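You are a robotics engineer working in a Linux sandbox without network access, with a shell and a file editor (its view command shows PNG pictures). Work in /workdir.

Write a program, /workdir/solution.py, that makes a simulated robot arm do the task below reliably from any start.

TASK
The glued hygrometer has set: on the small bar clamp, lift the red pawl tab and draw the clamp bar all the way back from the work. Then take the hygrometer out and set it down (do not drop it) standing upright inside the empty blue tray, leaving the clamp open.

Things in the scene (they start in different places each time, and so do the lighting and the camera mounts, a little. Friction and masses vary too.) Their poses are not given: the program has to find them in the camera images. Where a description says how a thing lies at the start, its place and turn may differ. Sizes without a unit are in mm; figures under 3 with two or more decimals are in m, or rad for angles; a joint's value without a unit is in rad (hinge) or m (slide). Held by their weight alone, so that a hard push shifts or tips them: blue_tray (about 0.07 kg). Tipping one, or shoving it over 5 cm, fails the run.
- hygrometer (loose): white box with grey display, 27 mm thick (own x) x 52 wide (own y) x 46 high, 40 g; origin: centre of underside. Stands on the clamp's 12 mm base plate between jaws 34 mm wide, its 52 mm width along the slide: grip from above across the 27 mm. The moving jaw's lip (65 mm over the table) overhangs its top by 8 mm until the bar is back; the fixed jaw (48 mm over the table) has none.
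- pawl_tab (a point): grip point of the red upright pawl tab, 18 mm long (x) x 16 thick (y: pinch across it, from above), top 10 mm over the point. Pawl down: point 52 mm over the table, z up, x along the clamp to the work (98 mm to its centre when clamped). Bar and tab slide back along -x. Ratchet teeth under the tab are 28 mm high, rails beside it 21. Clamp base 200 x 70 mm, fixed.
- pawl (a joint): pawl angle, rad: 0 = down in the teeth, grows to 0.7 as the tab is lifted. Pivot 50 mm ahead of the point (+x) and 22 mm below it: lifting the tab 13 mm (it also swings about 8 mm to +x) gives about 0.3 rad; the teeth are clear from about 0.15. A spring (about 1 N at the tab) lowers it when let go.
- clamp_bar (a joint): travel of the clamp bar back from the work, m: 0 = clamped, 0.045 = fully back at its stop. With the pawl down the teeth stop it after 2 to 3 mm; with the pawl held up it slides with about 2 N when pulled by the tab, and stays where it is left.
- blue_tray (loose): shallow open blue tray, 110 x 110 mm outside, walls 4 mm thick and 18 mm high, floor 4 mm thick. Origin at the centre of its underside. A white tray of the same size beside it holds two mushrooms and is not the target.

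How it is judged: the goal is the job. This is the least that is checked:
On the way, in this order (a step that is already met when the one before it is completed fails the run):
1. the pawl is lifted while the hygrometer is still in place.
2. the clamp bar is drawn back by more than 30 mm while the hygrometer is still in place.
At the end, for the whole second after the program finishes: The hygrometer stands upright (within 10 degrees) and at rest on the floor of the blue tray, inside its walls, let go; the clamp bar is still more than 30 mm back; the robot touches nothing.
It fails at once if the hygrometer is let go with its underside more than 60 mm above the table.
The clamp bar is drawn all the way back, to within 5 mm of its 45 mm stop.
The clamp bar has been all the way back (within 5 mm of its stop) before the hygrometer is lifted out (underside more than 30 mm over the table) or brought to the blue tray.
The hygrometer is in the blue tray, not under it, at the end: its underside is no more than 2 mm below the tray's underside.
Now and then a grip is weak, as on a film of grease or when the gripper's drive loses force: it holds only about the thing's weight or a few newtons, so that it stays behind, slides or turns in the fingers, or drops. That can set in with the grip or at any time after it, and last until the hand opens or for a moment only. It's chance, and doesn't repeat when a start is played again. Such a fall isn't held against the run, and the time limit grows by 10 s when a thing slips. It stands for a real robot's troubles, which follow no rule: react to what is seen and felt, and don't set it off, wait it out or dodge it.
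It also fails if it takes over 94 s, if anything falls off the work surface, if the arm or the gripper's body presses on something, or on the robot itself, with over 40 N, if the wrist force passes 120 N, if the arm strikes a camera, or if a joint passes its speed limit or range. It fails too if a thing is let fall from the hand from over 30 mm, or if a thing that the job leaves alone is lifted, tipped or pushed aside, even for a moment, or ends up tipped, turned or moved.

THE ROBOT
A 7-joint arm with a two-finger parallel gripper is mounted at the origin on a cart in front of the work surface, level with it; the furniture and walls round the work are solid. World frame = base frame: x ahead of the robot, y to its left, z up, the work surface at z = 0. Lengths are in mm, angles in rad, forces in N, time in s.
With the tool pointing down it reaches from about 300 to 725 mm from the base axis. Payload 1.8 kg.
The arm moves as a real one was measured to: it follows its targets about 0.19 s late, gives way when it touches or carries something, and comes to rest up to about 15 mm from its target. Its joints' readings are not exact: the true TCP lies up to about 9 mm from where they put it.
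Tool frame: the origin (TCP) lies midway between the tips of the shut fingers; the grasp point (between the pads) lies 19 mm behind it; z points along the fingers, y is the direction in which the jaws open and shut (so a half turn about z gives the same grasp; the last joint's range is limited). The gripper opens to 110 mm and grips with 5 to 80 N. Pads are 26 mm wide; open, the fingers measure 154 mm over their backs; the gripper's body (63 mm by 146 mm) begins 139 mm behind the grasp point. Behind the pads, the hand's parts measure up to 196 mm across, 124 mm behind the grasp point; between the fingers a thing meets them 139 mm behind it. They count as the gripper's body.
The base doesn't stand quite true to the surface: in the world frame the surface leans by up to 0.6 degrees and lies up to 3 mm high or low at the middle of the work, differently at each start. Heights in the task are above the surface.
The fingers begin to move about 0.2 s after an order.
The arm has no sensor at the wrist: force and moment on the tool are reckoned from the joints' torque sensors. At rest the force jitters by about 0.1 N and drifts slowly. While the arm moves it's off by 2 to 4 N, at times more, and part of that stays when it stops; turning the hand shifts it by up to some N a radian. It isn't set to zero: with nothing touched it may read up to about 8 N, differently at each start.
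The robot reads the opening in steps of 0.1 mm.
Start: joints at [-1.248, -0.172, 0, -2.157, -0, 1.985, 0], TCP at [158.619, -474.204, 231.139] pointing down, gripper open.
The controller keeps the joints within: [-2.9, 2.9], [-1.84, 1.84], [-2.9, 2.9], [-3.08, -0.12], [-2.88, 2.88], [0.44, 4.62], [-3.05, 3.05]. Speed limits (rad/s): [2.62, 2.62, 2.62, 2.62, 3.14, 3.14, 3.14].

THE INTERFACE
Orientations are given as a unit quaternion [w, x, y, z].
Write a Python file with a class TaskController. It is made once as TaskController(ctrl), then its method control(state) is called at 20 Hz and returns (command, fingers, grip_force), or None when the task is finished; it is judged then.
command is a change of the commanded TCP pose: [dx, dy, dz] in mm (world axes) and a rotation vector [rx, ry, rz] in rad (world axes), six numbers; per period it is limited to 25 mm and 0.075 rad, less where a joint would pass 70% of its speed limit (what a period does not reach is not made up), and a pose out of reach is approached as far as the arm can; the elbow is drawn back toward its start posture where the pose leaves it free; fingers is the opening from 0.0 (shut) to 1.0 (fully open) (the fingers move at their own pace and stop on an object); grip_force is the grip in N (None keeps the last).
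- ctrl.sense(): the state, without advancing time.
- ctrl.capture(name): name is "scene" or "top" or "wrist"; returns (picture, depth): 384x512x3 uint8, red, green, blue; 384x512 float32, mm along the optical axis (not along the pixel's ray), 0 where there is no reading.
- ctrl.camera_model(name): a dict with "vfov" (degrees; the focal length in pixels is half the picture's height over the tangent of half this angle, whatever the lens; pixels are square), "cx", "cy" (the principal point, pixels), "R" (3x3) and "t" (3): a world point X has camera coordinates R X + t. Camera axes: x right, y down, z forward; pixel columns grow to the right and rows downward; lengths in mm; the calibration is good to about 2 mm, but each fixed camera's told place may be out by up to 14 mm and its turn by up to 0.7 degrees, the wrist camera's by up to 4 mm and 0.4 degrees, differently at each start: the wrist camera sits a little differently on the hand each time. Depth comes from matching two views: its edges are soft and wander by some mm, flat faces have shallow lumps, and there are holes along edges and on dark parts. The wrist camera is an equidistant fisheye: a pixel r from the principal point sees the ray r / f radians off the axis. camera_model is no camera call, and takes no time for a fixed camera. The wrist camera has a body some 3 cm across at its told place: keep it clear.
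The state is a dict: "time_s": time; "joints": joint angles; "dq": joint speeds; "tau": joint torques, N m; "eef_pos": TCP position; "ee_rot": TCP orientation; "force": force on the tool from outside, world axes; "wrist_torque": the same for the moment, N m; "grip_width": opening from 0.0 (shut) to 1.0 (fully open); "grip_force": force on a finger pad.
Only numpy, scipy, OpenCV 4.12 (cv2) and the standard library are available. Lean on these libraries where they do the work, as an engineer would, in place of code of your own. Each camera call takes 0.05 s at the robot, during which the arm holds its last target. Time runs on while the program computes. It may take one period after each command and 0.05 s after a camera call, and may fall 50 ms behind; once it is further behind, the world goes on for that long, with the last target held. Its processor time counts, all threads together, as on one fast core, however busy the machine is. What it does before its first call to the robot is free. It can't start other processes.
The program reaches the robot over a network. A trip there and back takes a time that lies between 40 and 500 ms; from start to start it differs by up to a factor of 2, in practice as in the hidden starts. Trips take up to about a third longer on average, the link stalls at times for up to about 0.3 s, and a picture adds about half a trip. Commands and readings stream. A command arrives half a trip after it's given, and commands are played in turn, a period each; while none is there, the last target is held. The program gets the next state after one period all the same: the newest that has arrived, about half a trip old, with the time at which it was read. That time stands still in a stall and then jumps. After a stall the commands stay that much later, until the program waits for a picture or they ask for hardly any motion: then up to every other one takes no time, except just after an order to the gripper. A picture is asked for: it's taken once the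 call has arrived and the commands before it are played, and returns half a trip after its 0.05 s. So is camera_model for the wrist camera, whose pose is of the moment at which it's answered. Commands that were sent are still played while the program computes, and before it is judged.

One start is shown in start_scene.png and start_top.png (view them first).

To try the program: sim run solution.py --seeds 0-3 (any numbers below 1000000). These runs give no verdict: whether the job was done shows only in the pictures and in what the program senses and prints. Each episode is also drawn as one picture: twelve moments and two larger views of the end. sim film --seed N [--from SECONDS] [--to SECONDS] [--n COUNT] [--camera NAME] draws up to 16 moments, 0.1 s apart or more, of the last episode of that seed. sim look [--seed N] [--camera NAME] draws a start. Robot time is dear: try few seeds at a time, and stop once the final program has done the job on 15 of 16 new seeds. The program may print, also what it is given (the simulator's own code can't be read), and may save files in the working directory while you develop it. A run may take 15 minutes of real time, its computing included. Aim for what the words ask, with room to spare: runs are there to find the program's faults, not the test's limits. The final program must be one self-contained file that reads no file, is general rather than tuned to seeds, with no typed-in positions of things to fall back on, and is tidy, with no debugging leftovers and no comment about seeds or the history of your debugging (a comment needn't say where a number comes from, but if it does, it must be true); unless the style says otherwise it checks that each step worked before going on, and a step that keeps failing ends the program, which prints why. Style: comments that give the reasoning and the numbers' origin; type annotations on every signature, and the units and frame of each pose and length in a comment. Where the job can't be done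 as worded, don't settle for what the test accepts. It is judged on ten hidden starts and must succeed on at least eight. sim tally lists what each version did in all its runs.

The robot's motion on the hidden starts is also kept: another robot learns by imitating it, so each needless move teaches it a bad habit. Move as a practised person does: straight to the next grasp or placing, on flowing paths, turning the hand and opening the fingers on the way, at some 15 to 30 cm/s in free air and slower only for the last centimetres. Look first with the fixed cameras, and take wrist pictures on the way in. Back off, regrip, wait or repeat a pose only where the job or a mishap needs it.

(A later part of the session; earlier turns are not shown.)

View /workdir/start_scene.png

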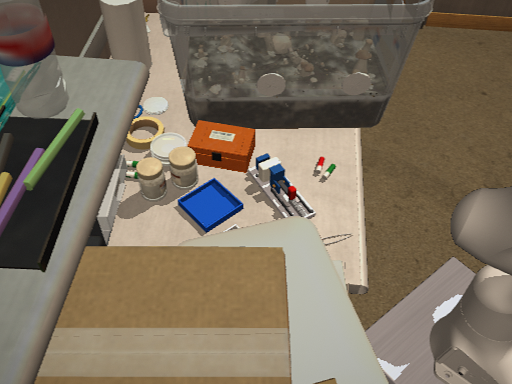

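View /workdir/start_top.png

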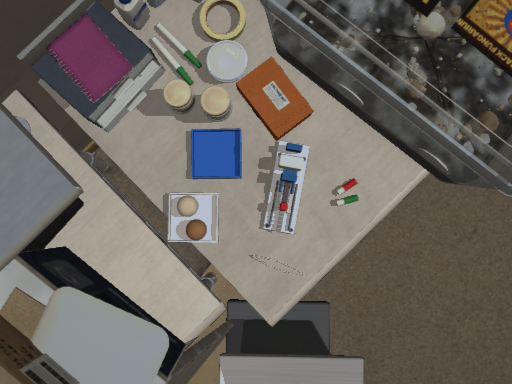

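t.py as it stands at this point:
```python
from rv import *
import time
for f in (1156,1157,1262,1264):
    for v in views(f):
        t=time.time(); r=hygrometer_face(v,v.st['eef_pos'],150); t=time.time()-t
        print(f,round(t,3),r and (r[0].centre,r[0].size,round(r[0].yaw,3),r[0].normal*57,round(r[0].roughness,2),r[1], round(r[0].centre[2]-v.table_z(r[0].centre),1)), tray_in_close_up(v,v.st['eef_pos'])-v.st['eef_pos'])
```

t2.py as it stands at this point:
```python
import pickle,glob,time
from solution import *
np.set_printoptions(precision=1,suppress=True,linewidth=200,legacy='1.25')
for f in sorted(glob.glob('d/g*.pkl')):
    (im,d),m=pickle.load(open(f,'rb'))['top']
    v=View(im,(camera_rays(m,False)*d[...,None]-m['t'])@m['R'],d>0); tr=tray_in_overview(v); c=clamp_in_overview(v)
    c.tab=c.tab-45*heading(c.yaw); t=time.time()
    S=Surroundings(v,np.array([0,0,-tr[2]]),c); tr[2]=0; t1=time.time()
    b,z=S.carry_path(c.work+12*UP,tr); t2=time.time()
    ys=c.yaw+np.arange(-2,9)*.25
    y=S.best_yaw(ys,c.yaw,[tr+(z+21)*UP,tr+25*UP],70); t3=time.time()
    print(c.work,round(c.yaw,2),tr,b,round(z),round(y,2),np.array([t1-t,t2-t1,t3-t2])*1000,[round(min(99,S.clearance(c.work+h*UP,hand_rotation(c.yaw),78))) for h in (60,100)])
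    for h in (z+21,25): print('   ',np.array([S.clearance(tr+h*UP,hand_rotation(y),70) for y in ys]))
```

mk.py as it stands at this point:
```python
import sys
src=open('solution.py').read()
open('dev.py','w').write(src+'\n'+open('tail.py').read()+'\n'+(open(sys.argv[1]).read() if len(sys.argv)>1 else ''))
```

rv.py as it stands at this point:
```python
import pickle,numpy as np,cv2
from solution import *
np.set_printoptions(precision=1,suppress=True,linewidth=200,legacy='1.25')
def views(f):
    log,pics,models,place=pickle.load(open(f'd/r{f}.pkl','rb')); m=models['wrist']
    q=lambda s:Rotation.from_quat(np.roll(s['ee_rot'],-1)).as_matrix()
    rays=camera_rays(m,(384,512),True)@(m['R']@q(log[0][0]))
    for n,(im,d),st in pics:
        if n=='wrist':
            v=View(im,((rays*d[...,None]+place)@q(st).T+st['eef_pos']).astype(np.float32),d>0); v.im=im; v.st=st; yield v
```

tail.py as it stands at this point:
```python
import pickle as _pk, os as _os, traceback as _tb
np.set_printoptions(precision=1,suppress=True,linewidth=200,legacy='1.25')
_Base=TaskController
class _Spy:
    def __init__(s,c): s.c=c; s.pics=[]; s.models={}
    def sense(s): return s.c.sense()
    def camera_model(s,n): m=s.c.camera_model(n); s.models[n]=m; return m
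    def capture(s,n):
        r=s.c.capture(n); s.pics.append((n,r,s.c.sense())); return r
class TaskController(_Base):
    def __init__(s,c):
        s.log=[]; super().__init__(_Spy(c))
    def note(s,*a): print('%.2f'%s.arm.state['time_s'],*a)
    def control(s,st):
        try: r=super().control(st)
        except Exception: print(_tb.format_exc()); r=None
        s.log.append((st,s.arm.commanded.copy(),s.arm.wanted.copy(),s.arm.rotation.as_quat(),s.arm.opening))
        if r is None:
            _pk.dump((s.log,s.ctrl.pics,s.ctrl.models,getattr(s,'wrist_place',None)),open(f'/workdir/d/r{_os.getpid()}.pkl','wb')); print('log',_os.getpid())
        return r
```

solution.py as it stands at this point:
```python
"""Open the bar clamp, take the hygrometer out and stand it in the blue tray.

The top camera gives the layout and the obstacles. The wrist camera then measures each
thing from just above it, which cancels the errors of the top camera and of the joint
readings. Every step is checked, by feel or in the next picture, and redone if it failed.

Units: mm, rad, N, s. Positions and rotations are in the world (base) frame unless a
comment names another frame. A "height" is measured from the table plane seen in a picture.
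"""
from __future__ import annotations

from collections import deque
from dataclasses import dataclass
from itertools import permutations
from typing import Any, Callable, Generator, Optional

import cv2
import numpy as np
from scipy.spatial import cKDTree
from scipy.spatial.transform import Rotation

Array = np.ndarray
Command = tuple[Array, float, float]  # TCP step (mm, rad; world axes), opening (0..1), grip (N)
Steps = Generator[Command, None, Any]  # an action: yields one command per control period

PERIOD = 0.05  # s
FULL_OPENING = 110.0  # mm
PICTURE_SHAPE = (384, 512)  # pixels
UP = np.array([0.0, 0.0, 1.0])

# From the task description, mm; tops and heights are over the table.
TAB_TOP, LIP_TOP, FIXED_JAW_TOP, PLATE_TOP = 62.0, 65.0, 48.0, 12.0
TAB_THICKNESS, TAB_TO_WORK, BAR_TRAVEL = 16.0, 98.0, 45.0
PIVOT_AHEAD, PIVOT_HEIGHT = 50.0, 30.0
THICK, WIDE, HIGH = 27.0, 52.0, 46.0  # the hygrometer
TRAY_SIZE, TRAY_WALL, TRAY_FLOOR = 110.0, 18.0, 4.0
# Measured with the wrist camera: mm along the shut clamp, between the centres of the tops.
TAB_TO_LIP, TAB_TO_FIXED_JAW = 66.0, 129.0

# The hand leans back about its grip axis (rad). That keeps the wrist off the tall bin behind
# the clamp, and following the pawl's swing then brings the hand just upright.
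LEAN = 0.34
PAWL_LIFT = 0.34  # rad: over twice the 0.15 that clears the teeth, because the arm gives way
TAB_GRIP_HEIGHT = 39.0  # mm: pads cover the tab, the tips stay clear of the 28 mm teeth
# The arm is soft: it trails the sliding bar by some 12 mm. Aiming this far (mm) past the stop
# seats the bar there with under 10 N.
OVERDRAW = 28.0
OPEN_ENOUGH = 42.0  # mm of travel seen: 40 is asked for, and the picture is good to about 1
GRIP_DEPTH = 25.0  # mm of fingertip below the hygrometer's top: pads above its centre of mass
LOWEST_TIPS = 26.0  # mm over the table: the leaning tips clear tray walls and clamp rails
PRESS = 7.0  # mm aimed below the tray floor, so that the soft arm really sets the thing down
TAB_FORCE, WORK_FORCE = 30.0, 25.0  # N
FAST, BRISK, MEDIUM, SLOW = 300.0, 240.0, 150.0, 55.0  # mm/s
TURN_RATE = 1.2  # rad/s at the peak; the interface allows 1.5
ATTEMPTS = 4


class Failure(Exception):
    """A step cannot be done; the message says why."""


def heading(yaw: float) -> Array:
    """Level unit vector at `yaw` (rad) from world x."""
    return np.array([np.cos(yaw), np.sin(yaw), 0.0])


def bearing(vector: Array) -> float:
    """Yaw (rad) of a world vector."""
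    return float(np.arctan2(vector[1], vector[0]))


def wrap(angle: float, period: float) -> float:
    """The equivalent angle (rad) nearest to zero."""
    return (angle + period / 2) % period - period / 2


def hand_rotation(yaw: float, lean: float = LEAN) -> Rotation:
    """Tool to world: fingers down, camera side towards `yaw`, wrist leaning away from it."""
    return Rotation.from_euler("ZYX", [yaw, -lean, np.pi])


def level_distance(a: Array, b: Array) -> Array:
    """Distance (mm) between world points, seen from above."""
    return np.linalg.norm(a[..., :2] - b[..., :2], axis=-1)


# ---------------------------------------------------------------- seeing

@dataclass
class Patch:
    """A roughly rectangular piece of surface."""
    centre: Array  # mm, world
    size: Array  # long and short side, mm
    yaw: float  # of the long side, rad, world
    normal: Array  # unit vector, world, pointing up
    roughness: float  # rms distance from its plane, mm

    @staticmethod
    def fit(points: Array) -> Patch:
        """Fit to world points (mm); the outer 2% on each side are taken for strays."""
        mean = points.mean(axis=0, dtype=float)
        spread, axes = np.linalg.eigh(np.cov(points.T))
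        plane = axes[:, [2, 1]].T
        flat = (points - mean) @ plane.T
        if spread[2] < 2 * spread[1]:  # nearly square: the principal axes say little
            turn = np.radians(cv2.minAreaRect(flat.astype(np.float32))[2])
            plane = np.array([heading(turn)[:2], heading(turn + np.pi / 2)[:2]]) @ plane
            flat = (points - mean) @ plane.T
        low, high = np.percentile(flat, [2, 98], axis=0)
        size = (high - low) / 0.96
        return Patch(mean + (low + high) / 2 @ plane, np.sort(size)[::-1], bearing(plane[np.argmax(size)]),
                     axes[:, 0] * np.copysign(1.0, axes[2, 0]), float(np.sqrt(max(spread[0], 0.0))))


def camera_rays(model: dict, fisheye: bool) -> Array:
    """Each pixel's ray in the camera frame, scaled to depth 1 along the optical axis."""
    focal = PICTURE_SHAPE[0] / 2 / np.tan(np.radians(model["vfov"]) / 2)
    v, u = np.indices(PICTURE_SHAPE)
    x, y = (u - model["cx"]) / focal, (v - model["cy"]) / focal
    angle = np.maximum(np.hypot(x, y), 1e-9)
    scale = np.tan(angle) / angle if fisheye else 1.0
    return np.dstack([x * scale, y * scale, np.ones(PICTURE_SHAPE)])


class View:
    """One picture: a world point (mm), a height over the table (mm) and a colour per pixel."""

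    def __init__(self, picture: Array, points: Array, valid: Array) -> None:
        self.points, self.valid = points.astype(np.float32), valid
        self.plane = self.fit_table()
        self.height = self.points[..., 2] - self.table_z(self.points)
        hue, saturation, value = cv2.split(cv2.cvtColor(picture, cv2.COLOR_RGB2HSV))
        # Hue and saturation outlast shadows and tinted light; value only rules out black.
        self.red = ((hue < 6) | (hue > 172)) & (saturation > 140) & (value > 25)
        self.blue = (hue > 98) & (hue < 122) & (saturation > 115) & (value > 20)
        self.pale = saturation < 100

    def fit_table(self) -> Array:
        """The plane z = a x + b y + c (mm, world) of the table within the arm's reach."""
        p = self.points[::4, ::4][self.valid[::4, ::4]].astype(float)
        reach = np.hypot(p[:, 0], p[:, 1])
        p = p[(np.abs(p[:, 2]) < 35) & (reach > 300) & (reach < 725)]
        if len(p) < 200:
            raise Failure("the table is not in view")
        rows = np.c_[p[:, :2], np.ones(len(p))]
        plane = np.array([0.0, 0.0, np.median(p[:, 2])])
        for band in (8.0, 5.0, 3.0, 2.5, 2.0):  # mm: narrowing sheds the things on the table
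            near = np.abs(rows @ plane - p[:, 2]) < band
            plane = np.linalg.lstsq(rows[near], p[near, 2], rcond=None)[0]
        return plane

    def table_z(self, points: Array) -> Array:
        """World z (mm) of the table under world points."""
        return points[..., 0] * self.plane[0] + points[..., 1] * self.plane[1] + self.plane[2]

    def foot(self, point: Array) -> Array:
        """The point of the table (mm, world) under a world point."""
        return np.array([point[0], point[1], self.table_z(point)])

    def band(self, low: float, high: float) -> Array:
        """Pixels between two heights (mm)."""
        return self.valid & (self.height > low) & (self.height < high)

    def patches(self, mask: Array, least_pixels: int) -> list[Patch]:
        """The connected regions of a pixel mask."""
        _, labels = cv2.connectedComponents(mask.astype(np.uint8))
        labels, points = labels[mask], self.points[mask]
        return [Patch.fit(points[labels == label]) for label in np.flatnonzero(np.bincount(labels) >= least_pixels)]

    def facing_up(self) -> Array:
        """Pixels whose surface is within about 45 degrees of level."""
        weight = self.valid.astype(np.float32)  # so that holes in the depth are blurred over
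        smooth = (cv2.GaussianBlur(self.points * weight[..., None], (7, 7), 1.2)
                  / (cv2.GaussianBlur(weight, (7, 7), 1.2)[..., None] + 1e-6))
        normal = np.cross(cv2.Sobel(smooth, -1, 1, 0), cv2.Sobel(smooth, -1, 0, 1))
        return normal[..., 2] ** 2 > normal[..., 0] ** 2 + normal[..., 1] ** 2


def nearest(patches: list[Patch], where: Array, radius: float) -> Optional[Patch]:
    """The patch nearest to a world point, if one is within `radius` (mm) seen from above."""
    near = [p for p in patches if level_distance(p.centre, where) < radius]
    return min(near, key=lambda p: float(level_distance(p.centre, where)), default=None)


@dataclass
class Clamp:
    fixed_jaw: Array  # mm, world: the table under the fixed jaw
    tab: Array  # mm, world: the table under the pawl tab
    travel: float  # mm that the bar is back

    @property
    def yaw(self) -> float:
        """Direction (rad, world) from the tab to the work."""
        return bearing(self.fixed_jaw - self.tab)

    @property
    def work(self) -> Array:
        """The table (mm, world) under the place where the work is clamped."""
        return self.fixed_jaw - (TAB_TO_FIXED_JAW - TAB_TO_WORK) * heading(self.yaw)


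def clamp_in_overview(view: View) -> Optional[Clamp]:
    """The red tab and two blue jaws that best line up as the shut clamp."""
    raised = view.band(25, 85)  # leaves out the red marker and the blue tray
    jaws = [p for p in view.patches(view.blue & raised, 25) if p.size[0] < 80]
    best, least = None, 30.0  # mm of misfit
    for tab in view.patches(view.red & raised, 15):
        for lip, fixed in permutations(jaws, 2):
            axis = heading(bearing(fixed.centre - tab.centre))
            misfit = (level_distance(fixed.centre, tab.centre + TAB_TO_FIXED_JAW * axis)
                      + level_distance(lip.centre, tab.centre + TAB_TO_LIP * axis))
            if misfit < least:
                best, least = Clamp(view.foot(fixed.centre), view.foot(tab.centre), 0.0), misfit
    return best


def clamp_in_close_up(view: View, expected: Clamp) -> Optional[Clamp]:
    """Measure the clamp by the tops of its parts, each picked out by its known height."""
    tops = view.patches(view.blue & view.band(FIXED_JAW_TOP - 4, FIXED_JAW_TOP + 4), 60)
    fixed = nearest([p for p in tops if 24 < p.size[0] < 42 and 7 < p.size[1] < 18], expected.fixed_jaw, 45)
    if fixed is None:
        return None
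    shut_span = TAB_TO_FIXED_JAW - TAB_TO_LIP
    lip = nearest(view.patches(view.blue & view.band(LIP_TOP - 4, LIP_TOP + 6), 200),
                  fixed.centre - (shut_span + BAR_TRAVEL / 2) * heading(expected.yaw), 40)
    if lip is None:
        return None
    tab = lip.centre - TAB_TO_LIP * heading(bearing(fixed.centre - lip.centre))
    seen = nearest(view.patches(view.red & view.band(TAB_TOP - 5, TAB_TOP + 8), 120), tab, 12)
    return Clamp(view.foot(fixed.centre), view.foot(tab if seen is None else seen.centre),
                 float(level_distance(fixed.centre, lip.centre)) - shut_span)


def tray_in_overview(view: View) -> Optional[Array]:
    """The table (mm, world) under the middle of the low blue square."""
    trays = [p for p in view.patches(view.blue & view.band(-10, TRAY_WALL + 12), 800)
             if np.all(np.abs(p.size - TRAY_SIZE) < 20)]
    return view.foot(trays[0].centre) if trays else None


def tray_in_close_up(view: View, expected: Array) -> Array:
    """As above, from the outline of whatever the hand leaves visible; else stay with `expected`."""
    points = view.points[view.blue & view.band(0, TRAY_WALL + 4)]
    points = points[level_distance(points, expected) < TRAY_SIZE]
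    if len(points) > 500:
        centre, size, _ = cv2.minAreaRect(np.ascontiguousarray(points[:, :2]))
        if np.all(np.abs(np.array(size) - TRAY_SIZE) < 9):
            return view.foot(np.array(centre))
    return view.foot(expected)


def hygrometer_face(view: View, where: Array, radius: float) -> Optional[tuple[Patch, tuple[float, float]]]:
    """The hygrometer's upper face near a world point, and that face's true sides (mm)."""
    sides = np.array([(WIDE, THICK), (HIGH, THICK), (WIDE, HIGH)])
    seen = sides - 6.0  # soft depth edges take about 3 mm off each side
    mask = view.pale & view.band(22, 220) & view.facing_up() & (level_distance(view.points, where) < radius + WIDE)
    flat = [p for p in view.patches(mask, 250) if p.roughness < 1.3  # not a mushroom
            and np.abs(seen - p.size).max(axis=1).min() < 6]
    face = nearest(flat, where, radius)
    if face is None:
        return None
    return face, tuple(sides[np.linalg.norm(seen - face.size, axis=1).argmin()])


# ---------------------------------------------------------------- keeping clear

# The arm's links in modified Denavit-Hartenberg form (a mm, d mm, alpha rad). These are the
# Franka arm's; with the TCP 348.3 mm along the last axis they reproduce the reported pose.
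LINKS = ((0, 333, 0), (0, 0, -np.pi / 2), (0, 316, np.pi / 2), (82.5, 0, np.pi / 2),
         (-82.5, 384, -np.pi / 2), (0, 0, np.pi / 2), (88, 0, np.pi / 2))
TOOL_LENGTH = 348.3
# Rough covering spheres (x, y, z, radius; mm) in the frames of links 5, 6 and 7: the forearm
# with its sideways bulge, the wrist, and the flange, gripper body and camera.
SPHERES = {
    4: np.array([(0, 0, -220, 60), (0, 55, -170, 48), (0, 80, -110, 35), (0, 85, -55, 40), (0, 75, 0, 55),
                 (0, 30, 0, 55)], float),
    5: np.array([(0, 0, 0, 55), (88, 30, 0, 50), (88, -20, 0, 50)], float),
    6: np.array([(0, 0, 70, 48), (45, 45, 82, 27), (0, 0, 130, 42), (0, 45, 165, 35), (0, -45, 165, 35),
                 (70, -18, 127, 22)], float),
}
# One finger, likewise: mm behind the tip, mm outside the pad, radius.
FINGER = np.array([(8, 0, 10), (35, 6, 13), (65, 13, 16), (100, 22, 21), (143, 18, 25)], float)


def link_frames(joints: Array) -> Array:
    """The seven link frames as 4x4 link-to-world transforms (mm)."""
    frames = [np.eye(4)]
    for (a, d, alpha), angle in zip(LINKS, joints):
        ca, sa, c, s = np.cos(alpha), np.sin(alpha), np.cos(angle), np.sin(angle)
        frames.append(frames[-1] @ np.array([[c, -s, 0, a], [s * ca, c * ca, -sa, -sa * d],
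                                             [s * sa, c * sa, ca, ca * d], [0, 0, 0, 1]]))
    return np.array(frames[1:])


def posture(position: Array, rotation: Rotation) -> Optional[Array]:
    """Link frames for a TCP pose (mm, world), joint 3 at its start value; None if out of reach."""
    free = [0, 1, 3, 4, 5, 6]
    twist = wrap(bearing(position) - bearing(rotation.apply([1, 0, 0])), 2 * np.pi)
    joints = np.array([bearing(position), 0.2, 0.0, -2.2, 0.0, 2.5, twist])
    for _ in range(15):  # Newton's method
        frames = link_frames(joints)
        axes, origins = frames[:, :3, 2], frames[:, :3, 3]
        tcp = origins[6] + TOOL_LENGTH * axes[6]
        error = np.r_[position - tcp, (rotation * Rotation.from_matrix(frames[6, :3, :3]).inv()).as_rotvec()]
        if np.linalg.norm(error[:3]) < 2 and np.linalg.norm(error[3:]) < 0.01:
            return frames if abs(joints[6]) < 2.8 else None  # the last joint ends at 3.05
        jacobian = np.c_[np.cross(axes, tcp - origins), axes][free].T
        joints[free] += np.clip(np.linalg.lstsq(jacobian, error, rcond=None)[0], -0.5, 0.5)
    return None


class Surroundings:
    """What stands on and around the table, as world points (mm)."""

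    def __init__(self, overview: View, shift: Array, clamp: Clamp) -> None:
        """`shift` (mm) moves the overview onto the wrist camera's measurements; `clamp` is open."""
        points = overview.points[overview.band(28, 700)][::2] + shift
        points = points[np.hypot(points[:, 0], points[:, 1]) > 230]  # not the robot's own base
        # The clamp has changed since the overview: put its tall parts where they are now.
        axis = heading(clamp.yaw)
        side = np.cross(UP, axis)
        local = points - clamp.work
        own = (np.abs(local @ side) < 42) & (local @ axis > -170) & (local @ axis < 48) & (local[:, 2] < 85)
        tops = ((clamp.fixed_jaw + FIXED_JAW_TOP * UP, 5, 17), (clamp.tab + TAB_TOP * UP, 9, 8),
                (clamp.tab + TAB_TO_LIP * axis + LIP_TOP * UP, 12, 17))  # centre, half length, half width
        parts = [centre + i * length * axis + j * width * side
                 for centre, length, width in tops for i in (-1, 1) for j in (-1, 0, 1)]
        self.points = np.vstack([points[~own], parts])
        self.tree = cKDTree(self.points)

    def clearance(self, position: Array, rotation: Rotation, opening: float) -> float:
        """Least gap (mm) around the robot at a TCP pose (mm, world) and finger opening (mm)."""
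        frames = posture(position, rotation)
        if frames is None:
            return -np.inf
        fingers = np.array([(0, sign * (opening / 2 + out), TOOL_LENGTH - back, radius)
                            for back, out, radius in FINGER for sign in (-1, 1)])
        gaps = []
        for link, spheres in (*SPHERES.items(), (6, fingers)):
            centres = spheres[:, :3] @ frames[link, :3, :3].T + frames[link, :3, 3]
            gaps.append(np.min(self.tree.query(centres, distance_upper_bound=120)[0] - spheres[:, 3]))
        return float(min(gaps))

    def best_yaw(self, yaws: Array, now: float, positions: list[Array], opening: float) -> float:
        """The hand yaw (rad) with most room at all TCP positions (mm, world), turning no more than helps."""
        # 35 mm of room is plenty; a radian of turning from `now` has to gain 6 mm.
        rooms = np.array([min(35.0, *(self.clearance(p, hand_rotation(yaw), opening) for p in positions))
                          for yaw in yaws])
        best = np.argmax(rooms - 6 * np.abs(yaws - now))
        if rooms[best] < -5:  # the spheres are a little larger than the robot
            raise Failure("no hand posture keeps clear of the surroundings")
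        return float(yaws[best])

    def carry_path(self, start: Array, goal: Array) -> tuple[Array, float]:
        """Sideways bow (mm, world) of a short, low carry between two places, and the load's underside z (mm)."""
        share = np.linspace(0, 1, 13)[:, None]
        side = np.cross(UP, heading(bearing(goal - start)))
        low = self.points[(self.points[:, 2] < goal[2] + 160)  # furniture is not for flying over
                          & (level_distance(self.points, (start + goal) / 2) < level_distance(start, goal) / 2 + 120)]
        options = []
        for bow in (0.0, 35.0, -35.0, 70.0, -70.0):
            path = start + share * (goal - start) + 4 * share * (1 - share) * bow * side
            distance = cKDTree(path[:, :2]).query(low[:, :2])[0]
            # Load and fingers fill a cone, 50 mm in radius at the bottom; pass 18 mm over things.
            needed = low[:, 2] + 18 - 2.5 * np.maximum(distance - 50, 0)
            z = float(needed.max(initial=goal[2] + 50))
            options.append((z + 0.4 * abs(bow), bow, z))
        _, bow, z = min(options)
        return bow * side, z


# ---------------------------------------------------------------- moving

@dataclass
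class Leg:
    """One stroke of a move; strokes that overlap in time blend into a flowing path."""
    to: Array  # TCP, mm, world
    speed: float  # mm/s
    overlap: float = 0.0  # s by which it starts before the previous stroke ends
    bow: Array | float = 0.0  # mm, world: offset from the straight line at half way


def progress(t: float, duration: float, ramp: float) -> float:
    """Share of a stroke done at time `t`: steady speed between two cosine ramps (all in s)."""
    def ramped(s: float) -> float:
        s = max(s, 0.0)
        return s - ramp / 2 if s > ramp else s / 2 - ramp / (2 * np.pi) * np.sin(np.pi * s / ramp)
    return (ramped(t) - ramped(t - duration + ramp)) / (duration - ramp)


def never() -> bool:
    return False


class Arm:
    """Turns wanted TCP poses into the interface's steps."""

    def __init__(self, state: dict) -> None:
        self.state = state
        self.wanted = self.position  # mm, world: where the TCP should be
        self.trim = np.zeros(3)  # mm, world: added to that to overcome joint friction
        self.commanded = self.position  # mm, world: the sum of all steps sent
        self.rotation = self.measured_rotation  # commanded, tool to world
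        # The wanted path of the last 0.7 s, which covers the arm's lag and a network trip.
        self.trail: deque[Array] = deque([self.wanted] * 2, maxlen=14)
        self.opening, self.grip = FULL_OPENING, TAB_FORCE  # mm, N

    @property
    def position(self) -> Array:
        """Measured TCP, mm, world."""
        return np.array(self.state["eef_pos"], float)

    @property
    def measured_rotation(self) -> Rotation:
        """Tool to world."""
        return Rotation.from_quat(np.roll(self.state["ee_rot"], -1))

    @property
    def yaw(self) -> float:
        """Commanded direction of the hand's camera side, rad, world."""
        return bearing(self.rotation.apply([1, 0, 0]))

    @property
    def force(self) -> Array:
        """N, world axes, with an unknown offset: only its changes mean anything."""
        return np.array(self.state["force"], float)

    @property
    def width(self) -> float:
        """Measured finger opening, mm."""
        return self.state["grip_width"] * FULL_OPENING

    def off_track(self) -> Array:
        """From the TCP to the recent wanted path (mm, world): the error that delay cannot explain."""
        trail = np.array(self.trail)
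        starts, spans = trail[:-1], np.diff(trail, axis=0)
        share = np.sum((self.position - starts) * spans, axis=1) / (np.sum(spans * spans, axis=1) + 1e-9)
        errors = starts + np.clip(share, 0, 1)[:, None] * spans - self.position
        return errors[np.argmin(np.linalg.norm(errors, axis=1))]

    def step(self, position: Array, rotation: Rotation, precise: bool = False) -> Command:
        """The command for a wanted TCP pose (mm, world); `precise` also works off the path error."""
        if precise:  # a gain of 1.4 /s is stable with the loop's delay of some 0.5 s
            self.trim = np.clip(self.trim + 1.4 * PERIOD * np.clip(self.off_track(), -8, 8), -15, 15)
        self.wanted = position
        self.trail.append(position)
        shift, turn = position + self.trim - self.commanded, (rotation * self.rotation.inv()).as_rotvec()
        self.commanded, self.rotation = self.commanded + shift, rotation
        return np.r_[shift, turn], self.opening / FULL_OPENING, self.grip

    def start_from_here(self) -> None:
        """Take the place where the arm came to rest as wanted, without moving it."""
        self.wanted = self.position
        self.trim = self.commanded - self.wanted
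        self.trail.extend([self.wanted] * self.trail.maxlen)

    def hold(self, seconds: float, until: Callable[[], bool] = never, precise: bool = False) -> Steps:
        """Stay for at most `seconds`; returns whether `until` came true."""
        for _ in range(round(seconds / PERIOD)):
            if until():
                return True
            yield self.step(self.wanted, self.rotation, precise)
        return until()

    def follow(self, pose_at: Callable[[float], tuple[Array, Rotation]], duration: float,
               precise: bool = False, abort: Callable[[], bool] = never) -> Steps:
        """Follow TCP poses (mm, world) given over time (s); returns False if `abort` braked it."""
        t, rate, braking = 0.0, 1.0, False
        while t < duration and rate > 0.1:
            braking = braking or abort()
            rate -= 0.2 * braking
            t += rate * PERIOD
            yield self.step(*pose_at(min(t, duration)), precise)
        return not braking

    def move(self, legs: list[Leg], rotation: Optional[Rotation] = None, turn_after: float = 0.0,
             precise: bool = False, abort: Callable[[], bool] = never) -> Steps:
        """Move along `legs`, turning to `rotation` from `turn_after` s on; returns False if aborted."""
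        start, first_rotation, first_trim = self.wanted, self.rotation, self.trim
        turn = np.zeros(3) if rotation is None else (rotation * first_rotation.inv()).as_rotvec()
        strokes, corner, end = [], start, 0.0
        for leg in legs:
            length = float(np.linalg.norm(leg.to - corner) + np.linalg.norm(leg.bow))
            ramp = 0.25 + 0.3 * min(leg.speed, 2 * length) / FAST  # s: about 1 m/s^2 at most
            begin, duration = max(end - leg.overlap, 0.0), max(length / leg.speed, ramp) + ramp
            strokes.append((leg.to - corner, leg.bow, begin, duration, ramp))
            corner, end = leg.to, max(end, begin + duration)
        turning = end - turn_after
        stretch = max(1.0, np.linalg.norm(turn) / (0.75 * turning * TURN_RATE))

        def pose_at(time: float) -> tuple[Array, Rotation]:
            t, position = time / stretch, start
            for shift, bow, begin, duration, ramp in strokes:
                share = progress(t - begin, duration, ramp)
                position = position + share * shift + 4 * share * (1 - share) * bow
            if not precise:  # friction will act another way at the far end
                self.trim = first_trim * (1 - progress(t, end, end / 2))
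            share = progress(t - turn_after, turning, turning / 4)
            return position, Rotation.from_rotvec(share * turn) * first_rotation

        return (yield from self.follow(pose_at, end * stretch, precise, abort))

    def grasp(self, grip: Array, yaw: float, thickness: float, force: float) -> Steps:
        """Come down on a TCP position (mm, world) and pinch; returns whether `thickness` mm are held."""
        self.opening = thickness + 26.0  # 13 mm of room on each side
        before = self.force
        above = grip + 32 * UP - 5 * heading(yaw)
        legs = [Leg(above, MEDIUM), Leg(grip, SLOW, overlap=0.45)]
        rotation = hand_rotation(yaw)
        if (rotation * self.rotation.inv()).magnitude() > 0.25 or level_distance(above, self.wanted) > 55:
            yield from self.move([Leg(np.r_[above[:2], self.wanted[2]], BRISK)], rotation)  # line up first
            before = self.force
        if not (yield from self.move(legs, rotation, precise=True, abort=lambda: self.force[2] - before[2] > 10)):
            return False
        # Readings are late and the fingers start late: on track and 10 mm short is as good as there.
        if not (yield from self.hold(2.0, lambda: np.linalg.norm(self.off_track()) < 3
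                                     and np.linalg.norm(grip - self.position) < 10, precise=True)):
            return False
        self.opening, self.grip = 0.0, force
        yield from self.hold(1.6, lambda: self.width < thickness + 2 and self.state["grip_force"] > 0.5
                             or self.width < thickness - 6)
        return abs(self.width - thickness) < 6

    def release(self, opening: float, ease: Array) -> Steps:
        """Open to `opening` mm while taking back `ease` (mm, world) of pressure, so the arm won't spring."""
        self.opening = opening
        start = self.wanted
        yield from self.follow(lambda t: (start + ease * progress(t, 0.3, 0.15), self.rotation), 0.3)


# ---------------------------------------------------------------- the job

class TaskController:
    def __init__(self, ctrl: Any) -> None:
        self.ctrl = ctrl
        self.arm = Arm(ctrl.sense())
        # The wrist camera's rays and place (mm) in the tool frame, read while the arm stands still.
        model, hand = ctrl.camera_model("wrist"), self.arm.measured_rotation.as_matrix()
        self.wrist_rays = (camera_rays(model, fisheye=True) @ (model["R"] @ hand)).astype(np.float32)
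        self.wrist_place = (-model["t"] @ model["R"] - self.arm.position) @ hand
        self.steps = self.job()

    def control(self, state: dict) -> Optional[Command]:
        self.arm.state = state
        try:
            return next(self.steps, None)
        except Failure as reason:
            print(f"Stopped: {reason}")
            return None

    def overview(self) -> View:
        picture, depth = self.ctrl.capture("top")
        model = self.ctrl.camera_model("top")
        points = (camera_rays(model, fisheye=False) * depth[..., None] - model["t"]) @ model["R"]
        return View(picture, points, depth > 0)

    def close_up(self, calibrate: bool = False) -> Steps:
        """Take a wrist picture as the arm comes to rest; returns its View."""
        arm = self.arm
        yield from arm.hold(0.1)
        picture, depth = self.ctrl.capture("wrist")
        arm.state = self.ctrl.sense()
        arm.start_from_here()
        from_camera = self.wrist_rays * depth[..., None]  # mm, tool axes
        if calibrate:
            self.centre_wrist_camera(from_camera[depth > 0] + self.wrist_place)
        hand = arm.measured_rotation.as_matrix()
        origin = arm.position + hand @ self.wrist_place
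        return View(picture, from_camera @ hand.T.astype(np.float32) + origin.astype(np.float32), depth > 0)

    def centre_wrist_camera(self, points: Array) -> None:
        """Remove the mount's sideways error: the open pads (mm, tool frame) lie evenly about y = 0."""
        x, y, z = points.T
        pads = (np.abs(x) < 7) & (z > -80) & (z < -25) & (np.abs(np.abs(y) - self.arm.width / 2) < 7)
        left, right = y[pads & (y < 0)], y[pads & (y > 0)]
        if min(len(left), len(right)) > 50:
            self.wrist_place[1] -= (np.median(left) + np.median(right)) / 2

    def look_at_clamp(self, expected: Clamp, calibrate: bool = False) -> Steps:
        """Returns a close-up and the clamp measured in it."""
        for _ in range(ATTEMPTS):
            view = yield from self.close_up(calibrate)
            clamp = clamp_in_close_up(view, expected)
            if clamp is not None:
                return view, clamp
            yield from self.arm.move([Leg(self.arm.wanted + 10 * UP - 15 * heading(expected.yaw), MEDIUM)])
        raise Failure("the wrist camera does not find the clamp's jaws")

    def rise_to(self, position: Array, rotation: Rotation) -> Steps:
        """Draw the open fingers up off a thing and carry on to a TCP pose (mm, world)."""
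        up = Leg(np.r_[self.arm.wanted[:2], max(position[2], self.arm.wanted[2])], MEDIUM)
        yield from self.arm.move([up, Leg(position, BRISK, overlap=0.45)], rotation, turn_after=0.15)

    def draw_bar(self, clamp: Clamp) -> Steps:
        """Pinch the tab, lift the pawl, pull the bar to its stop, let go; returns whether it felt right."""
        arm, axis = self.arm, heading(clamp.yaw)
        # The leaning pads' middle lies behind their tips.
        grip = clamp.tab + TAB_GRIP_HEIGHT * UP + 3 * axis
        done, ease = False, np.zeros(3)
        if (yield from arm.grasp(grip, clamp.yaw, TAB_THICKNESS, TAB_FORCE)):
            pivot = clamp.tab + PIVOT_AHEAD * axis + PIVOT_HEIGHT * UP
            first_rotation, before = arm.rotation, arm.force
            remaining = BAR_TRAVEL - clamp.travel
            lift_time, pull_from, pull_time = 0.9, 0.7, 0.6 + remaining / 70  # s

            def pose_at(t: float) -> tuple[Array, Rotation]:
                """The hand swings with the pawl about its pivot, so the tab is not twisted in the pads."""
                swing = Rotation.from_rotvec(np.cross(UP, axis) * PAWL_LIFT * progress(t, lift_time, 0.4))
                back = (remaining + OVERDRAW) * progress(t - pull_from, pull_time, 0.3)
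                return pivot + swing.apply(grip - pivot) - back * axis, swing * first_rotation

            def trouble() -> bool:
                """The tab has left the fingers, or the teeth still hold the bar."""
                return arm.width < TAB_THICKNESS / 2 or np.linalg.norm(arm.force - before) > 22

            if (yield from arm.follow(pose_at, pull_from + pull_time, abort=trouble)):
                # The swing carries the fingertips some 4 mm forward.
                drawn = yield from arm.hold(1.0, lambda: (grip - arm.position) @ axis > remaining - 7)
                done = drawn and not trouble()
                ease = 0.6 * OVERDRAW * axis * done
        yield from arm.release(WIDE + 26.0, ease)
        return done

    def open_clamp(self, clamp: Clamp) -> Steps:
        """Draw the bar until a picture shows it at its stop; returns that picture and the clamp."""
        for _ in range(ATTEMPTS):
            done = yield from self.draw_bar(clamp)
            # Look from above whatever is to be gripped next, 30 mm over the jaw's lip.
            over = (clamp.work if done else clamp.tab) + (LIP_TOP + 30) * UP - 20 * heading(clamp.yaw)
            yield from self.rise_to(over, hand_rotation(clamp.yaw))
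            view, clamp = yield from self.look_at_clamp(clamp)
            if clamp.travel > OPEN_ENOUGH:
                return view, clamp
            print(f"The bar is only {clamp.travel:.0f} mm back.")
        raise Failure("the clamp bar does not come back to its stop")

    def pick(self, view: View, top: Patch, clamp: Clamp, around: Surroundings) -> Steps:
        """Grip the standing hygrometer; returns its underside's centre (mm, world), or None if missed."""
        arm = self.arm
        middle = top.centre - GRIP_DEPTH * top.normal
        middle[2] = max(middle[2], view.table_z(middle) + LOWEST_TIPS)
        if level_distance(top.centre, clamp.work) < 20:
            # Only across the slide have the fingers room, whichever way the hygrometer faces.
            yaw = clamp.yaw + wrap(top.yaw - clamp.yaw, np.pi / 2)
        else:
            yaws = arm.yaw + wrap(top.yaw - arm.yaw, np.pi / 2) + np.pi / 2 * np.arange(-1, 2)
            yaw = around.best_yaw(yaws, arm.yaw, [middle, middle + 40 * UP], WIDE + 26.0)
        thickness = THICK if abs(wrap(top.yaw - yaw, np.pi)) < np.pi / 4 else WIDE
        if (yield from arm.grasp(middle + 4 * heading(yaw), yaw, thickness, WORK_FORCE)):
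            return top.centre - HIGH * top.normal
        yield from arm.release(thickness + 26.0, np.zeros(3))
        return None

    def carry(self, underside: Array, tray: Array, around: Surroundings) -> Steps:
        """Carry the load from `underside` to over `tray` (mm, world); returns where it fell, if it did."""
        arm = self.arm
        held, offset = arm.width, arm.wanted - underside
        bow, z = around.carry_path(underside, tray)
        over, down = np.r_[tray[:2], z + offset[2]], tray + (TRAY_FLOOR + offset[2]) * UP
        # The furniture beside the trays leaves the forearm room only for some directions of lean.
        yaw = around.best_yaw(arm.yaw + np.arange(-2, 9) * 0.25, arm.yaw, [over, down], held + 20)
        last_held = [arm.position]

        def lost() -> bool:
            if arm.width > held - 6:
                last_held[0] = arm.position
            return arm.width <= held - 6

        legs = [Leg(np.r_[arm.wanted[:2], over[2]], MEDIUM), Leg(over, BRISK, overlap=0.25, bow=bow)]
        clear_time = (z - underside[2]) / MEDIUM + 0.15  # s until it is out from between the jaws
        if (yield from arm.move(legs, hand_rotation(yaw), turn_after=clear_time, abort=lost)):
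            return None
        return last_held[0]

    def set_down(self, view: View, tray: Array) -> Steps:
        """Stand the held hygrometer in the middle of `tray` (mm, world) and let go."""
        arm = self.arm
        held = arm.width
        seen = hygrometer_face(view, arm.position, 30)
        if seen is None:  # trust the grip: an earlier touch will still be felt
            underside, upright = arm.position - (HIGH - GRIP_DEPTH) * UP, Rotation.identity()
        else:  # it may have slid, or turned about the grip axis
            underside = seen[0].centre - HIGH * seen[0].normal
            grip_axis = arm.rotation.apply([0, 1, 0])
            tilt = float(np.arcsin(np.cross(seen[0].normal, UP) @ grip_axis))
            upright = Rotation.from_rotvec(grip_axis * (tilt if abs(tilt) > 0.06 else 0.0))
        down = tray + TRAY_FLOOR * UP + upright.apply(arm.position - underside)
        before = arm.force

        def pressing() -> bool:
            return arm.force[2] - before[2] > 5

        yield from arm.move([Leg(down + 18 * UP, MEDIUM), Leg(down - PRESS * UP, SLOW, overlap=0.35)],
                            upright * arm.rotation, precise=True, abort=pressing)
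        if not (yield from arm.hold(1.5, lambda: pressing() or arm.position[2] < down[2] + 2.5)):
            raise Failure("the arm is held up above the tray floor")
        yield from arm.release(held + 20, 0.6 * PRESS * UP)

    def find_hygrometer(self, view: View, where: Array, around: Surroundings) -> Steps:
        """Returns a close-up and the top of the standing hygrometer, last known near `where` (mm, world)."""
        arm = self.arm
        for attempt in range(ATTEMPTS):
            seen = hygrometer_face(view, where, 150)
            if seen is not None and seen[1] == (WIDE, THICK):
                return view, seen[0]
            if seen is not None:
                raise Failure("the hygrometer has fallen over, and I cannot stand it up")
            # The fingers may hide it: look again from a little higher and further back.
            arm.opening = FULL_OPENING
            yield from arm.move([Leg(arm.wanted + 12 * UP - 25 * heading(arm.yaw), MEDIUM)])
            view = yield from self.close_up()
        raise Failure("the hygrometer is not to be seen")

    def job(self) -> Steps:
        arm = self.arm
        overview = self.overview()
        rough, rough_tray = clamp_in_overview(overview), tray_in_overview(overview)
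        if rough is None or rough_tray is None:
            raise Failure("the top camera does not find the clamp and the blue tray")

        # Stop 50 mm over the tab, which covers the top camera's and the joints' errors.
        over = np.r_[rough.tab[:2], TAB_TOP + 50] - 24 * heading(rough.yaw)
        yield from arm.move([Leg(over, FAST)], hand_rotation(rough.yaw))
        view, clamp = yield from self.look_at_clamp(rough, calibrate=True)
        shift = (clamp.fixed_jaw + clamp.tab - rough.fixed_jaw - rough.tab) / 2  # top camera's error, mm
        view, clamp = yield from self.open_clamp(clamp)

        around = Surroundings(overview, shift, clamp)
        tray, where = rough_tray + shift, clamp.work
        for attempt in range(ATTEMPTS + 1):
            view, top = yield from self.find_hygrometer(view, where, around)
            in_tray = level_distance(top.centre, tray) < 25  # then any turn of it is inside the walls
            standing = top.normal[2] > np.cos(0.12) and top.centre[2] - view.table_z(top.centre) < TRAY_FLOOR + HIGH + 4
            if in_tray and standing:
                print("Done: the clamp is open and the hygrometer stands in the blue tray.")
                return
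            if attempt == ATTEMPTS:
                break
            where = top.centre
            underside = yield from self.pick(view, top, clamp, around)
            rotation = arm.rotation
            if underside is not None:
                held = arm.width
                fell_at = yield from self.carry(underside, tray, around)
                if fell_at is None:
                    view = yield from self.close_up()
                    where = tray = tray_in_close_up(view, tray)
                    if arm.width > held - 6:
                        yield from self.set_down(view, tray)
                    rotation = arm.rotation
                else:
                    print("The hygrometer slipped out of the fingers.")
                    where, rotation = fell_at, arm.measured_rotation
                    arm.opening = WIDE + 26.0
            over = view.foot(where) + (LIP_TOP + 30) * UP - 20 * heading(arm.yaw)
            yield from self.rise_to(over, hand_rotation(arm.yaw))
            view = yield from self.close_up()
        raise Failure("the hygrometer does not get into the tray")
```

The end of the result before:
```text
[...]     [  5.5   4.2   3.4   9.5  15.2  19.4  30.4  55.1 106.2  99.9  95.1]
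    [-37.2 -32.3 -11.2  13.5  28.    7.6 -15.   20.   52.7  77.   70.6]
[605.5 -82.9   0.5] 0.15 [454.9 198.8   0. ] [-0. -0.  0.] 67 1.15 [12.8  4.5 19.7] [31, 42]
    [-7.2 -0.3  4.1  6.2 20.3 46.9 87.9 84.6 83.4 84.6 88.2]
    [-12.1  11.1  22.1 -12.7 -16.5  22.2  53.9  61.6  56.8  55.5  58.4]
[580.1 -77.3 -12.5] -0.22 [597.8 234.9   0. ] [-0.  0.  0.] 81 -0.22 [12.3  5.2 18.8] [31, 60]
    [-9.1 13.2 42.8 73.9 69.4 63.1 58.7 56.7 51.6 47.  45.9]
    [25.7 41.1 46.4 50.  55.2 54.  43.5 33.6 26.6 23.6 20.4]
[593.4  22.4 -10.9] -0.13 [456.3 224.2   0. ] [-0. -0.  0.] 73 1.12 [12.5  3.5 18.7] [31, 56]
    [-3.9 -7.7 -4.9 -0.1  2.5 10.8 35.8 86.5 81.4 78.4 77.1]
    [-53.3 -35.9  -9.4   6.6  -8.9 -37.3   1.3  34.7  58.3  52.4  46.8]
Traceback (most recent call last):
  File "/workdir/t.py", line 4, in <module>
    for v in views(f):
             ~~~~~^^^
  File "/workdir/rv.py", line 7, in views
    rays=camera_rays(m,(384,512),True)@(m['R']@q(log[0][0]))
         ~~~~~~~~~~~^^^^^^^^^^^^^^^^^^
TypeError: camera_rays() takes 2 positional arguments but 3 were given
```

```bash
cd /workdir; python3 - <<'E'
s=open('solution.py').read()
s=s.replace("""        self.tree = cKDTree(self.points)
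""","""        # Only tops are seen; a second layer 35 mm lower gives them a thickness.
        self.tree = cKDTree(np.vstack([self.points, self.points - 35 * UP]), balanced_tree=False)
""")
s=s.replace("""            gaps.append(np.min(self.tree.query(centres, distance_upper_bound=120)[0] - spheres[:, 3]))
""","""            margin = 0.0 if spheres is fingers else 10.0  # mm: the arm's shape is known less well
            gaps.append(np.min(self.tree.query(centres, distance_upper_bound=120)[0] - spheres[:, 3]) - margin)
""")
s=s.replace("if rooms[best] < -5:  # the spheres are a little larger than the robot","if rooms[best] < -15:  # more than the spheres' slack and the margin")
s=s.replace("pass 18 mm over things","pass 15 mm over things").replace("low[:, 2] + 18 -","low[:, 2] + 15 -")
open('solution.py','w').write(s)
E
sed -i 's/camera_rays(m,(384,512),True)/camera_rays(m,True)/' rv.py; python3 t.py; python3 t2.py
```

```text
1156 0.019 (array([551.5, -25.7,  65.5]), array([43.6, 22.3]), -2.044, array([-3.8,  1.3, 56.9]), 1.02, (52.0, 27.0), 56.6) [   0.     0.  -106.5]
1156 0.015 (array([555.6, -28.2,  66. ]), array([43.7, 18.3]), -1.935, array([-0.9,  0.4, 57. ]), 0.69, (52.0, 27.0), 57.0) [  0.    0.  -94.1]
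1157 0.015 (array([583.9,  59. ,  59.6]), array([44.1, 22.2]), 1.851, array([-2.7, -0.5, 56.9]), 0.9, (52.0, 27.0), 56.5) [   0.     0.  -110.5]
1157 0.018 (array([587.4,  57.3,  60.1]), array([44.2, 18.8]), 1.835, array([-0.4,  0.8, 57. ]), 0.69, (52.0, 27.0), 56.8) [  0.    0.  -93.2]
1262 0.017 (array([594.3, -82. ,  62.1]), array([43.1, 23. ]), -1.811, array([-3.1,  1.4, 56.9]), 0.9, (52.0, 27.0), 57.3) [   0.     0.  -109.7]
1262 0.019 (array([598.7, -83.6,  61.5]), array([45.2, 18.2]), -1.74, array([-0.3,  0.9, 57. ]), 0.69, (52.0, 27.0), 57.3) [  0.    0.  -94.6]
1262 0.018 (array([610.2, 235.3, 112.4]), array([45.2, 20.3]), -1.762, array([-1.1,  0. , 57. ]), 0.66, (52.0, 27.0), 107.5) [ -0.4  -9.8 -81.7]
1262 0.021 (array([613.7, 226.5,  55.7]), array([43.6, 18.5]), -1.808, array([-0.5,  0.3, 57. ]), 0.71, (52.0, 27.0), 48.3) [-10.7  -5.4 -88.3]
1264 0.012 (array([603.5, -73.5,  61.1]), array([44.2, 22.5]), 1.671, array([-4.9,  0.5, 56.8]), 1.13, (52.0, 27.0), 57.2) [   0.     0.  -111.8]
1264 0.012 (array([607.9, -73.1,  61. ]), array([44.8, 19. ]), 1.734, array([-0.8,  0.6, 57. ]), 0.69, (52.0, 27.0), 57.4) [  0.   0. -95.]
1264 0.014 (array([450.7, 210.7, 106. ]), array([45.9, 19.7]), 1.726, array([-0.6, -0.4, 57. ]), 0.66, (52.0, 27.0), 100.0) [  3.5  -1.9 -73.7]
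1264 0.015 (array([476.2, 192.2,  59.7]), array([43.5, 18.3]), 1.845, array([-1.5, -0.1, 57. ]), 0.72, (52.0, 27.0), 47.7) [ -15.6   23.5 -115.5]
[544.4 -39.9  13. ] -0.46 [466.1 216.2   0. ] [33.5 10.2 -0. ] 76 1.29 [15.3  3.2 22.4] [31, 60]
    [ -1.  -10.  -12.8 -10.9  -4.9  -1.2   2.8  21.8  49.8  90.6  86.6]
    [-57.8 -63.  -46.6 -19.1   0.   -4.8 -47.1 -15.7  19.   50.3  58.5]
[573.   76.9  -0.9] 0.27 [587.2 319.1   0. ] [-0.  0.  0.] 62 0.77 [14.8  5.1 20.6] [31, 60]
    [-42.8 -12.5  12.9  39.1  45.2  31.3  25.2  25.4  31.7  38.4  35.7]
    [-22.7   5.8  14.8  29.6  47.5  36.7  38.2  36.7  33.3  37.6  34. ]
[555.6 -31.6   8.7] -0.43 [468.5 192.7   0. ] [32.6 12.7 -0. ] 72 1.07 [16.2  3.1 21.3] [31, 60]
    [ -7.   -8.4  -8.8  -2.    3.8   7.6  17.9  42.9 104.6  98.2  93.3]
    [-47.2 -42.3 -21.2   3.5  18.   -2.4 -25.   10.   42.7  77.   70.6]
[605.5 -82.9   0.5] 0.15 [454.9 198.8   0. ] [-0. -0.  0.] 64 1.15 [16.1  4.6 24.6] [31, 32]
    [-19.1 -11.6  -7.1  -5.9   7.9  34.9  86.3  82.8  81.5  82.8  86.4]
    [-22.1   1.1  12.1 -22.7 -26.5  12.2  43.9  61.6  56.8  55.5  58.4]
[580.1 -77.3 -12.5] -0.22 [597.8 234.9   0. ] [-0.  0.  0.] 78 0.03 [15.3  5.3 20.3] [31, 60]
    [-26.7  -4.   25.2  56.   68.6  62.   57.5  55.5  50.5  45.7  44.8]
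    [-0.1 18.5 36.4 40.  45.2 54.  43.5 33.6 26.6 23.6 20.4]
[593.4  22.4 -10.9] -0.13 [456.3 224.2   0. ] [-0. -0.  0.] 70 1.37 [15.7  3.3 20.2] [31, 56]
    [-16.5 -20.2 -16.9 -11.8  -9.6  -1.9  23.5  53.1  79.6  76.4  75.1]
    [-63.3 -45.9 -19.4  -3.4 -18.9 -47.3  -8.7  24.7  58.3  52.4  46.8]
```

```bash
cd /workdir; python3 - <<'E'
s=open('solution.py').read()
s=s.replace("seen = sides - 6.0  # soft depth edges take about 3 mm off each side","seen = sides - 8.0  # soft depth edges take about 4 mm off each side")
s=s.replace("p.roughness < 1.3","p.roughness < 1.6")
s=s.replace("""        self.plane = self.fit_table()
        self.height = self.points[..., 2] - self.table_z(self.points)
""","")
s=s.replace("""        self.pale = saturation < 100
""","""        self.pale = saturation < 100
        self.plane = self.fit_table()
        self.height = self.points[..., 2] - self.table_z(self.points)
""")
s=s.replace("p = self.points[::4, ::4][self.valid[::4, ::4]].astype(float)","p = self.points[::4, ::4][(self.valid & ~self.blue)[::4, ::4]].astype(float)  # not the tray's floor")
open('solution.py','w').write(s)
E
cat > tail.py <<'E'
import pickle as _pk, os as _os, traceback as _tb
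np.set_printoptions(precision=1,suppress=True,linewidth=200,legacy='1.25')
_Base=TaskController; _S=[None]
def _n(*a): print('%.1f'%_S[0].arm.state['time_s'],*a)
def _w(o,name,fmt):
    f=o[name] if isinstance(o,dict) else getattr(o,name)
    def g(*a,**k):
        r=f(*a,**k); _n(name,fmt(r,*a)); return r
    o.__setitem__(name,g) if isinstance(o,dict) else setattr(o,name,g)
def _wg(o,name,fmt):
    f=getattr(o,name)
    def g(*a,**k):
        r=yield from f(*a,**k); _n(name,fmt(r,*a)); return r
    setattr(o,name,g)
_w(globals(),'clamp_in_close_up',lambda r,*a: r and (r.work,round(r.yaw,2),'travel',round(r.travel,1)))
_w(globals(),'hygrometer_face',lambda r,v,*a: r and (r[0].centre,r[0].size,'tilt',r[0].normal[:2]*57,'h',round(r[0].centre[2]-v.table_z(r[0].centre),1)))
_w(globals(),'tray_in_close_up',lambda r,v,e:(r,r-e))
_w(Surroundings,'carry_path',lambda r,*a:(r[0],round(r[1])))
_w(Surroundings,'best_yaw',lambda r,s,y,now,ps,o:(round(now,2),round(r,2),[round(min(99,s.clearance(p,hand_rotation(r),o))) for p in ps]))
_wg(Arm,'grasp',lambda r,s,g,*a:(r,s.position-g,round(s.width,1),round(s.state['grip_force'],1)))
_wg(_Base,'draw_bar',lambda r,s,c:(r,round(s.arm.width,1),round(s.arm.state['grip_force'],1)))
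class _Spy:
    def __init__(s,c): s.c=c; s.pics=[]; s.models={}
    def sense(s): return s.c.sense()
    def camera_model(s,n): m=s.c.camera_model(n); s.models[n]=m; return m
    def capture(s,n):
        r=s.c.capture(n); s.pics.append((n,r,s.c.sense())); return r
class TaskController(_Base):
    def __init__(s,c):
        s.log=[]; _S[0]=s; super().__init__(_Spy(c))
    def control(s,st):
        try: r=super().control(st)
        except Exception: print(_tb.format_exc()); r=None
        s.log.append((st,s.arm.commanded.copy(),s.arm.wanted.copy(),s.arm.rotation.as_quat(),s.arm.opening))
        if r is None:
            _pk.dump((s.log,s.ctrl.pics,s.ctrl.models,s.wrist_place),open(f'/workdir/d/r{_os.getpid()}.pkl','wb')); print('log',_os.getpid())
        return r
E
python3 mk.py && sim run dev.py --seeds 2-3; sim run dev.py --seeds 16
```

```text
seed 2: ran (19.65 s)
  peaks (forces smoothed over 0.04 s; joint_speed as a share of its limit): {'wrist_N': 14.07, 'joint_speed': 0.59}
  printed:
    3.6 clamp_in_close_up (array([536.4, -40.9,  -0. ]), -0.46, 'travel', 0.0)
    5.4 grasp (True, array([-2.7,  2.1, -0.8]), 16.2, 2.0)
    7.9 draw_bar (True, 13.8, 30.0)
    9.6 clamp_in_close_up (array([537.5, -42.2,   0. ]), -0.46, 'travel', 45.8)
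    9.6 hygrometer_face (array([535.6, -40.3,  57.1]), array([44.7, 19.8]), 'tilt', array([-1. ,  0.5]), 'h', 57.6)
    11.8 grasp (True, array([ 0.9, -0.1,  1.7]), 50.1, 25.0)
    11.8 carry_path (array([33.5, 10.2, -0. ]), 63)
    11.8 best_yaw (-0.45, 1.3, [83, 54])
    14.9 tray_in_close_up (array([459.8, 208.7,   3.1]), array([ 0.9, -5.5, -0.2]))
    14.9 hygrometer_face (array([462.9, 203.2, 101.6]), array([47.1, 19.1]), 'tilt', array([-0. , -0.3]), 'h', 98.5)
    18.2 hygrometer_face (array([453.4, 204.5,  47.8]), array([39.6, 19.6]), 'tilt', array([-1.2, -0.1]), 'h', 47.6)
    Stopped: the hygrometer has fallen over, and I cannot stand it up
    log 1714
seed 3: ran (20.51 s, 0.05 s of it while the program computed)
  peaks (forces smoothed over 0.04 s; joint_speed as a share of its limit): {'wrist_N': 13.85, 'joint_speed': 0.39}
  printed:
    3.7 clamp_in_close_up (array([607.9, -73.9,   5.2]), 0.16, 'travel', 0.9)
    5.8 grasp (True, array([-0.8,  4.1, -0.3]), 13.9, 30.0)
    8.3 draw_bar (True, 13.9, 30.0)
    10.3 clamp_in_close_up (array([608. , -71.2,   4.6]), 0.17, 'travel', 45.0)
    10.3 hygrometer_face (array([605.9, -72.2,  61.3]), array([45.7, 19.3]), 'tilt', array([-1.1,  0.3]), 'h', 57.3)
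    12.5 grasp (True, array([0.7, 2. , 2.4]), 49.9, 25.0)
    12.5 carry_path (array([-0., -0.,  0.]), 68)
    12.5 best_yaw (0.16, 1.16, [84, 42])
    15.6 tray_in_close_up (array([460.2, 206.8,   4.5]), array([ 2.9, -0.9,  0.2]))
    15.6 hygrometer_face (array([465.1, 201.4, 107.1]), array([45.9, 18.9]), 'tilt', array([-1.5, -0.5]), 'h', 102.6)
    19.0 hygrometer_face (array([449.6, 200.1,  49.4]), array([37.8, 18.7]), 'tilt', array([-0.8,  0.8]), 'h', 47.6)
    Stopped: the hygrometer has fallen over, and I cannot stand it up
    log 1715
seed 2 drawn, picture: /workdir/pics/film_15_2.png
seed 3 drawn, picture: /workdir/pics/film_15_3.png
2 run
seed 16: ran (19.73 s, 0.05 s of it while the program computed)
  peaks (forces smoothed over 0.04 s; joint_speed as a share of its limit): {'wrist_N': 10.31, 'joint_speed': 0.38}
  printed:
    3.5 clamp_in_close_up (array([552.7, -55.9,   5. ]), -0.04, 'travel', 0.6)
    5.4 grasp (True, array([-0.8,  2.6, -0. ]), 13.8, 30.0)
    7.8 draw_bar (True, 13.8, 30.0)
    9.7 clamp_in_close_up (array([554.9, -55.6,   7.4]), -0.04, 'travel', 46.0)
    9.7 hygrometer_face (array([551.8, -57.3,  64.6]), array([43.6, 19.1]), 'tilt', array([-0.6,  1. ]), 'h', 57.4)
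    11.7 grasp (True, array([-0.3,  0.4,  1.8]), 50.0, 28.5)
    11.7 carry_path (array([-0.,  0.,  0.]), 111)
    11.7 best_yaw (-0.03, 0.47, [90, 47])
    14.9 tray_in_close_up (array([601.4, 227.2,   8.2]), array([ 4.9, -1.6,  5.5]))
    14.9 hygrometer_face (array([593.1, 228.8, 155. ]), array([46.6, 18.6]), 'tilt', array([-1.6, -1.1]), 'h', 146.8)
    18.3 hygrometer_face (array([595.2, 224.7,  54.9]), array([44.4, 18.9]), 'tilt', array([-0.6,  0.7]), 'h', 48.6)
    Done: the clamp is open and the hygrometer stands in the blue tray.
    log 1749
seed 16 drawn, picture: /workdir/pics/film_16_16.png
1 run
```

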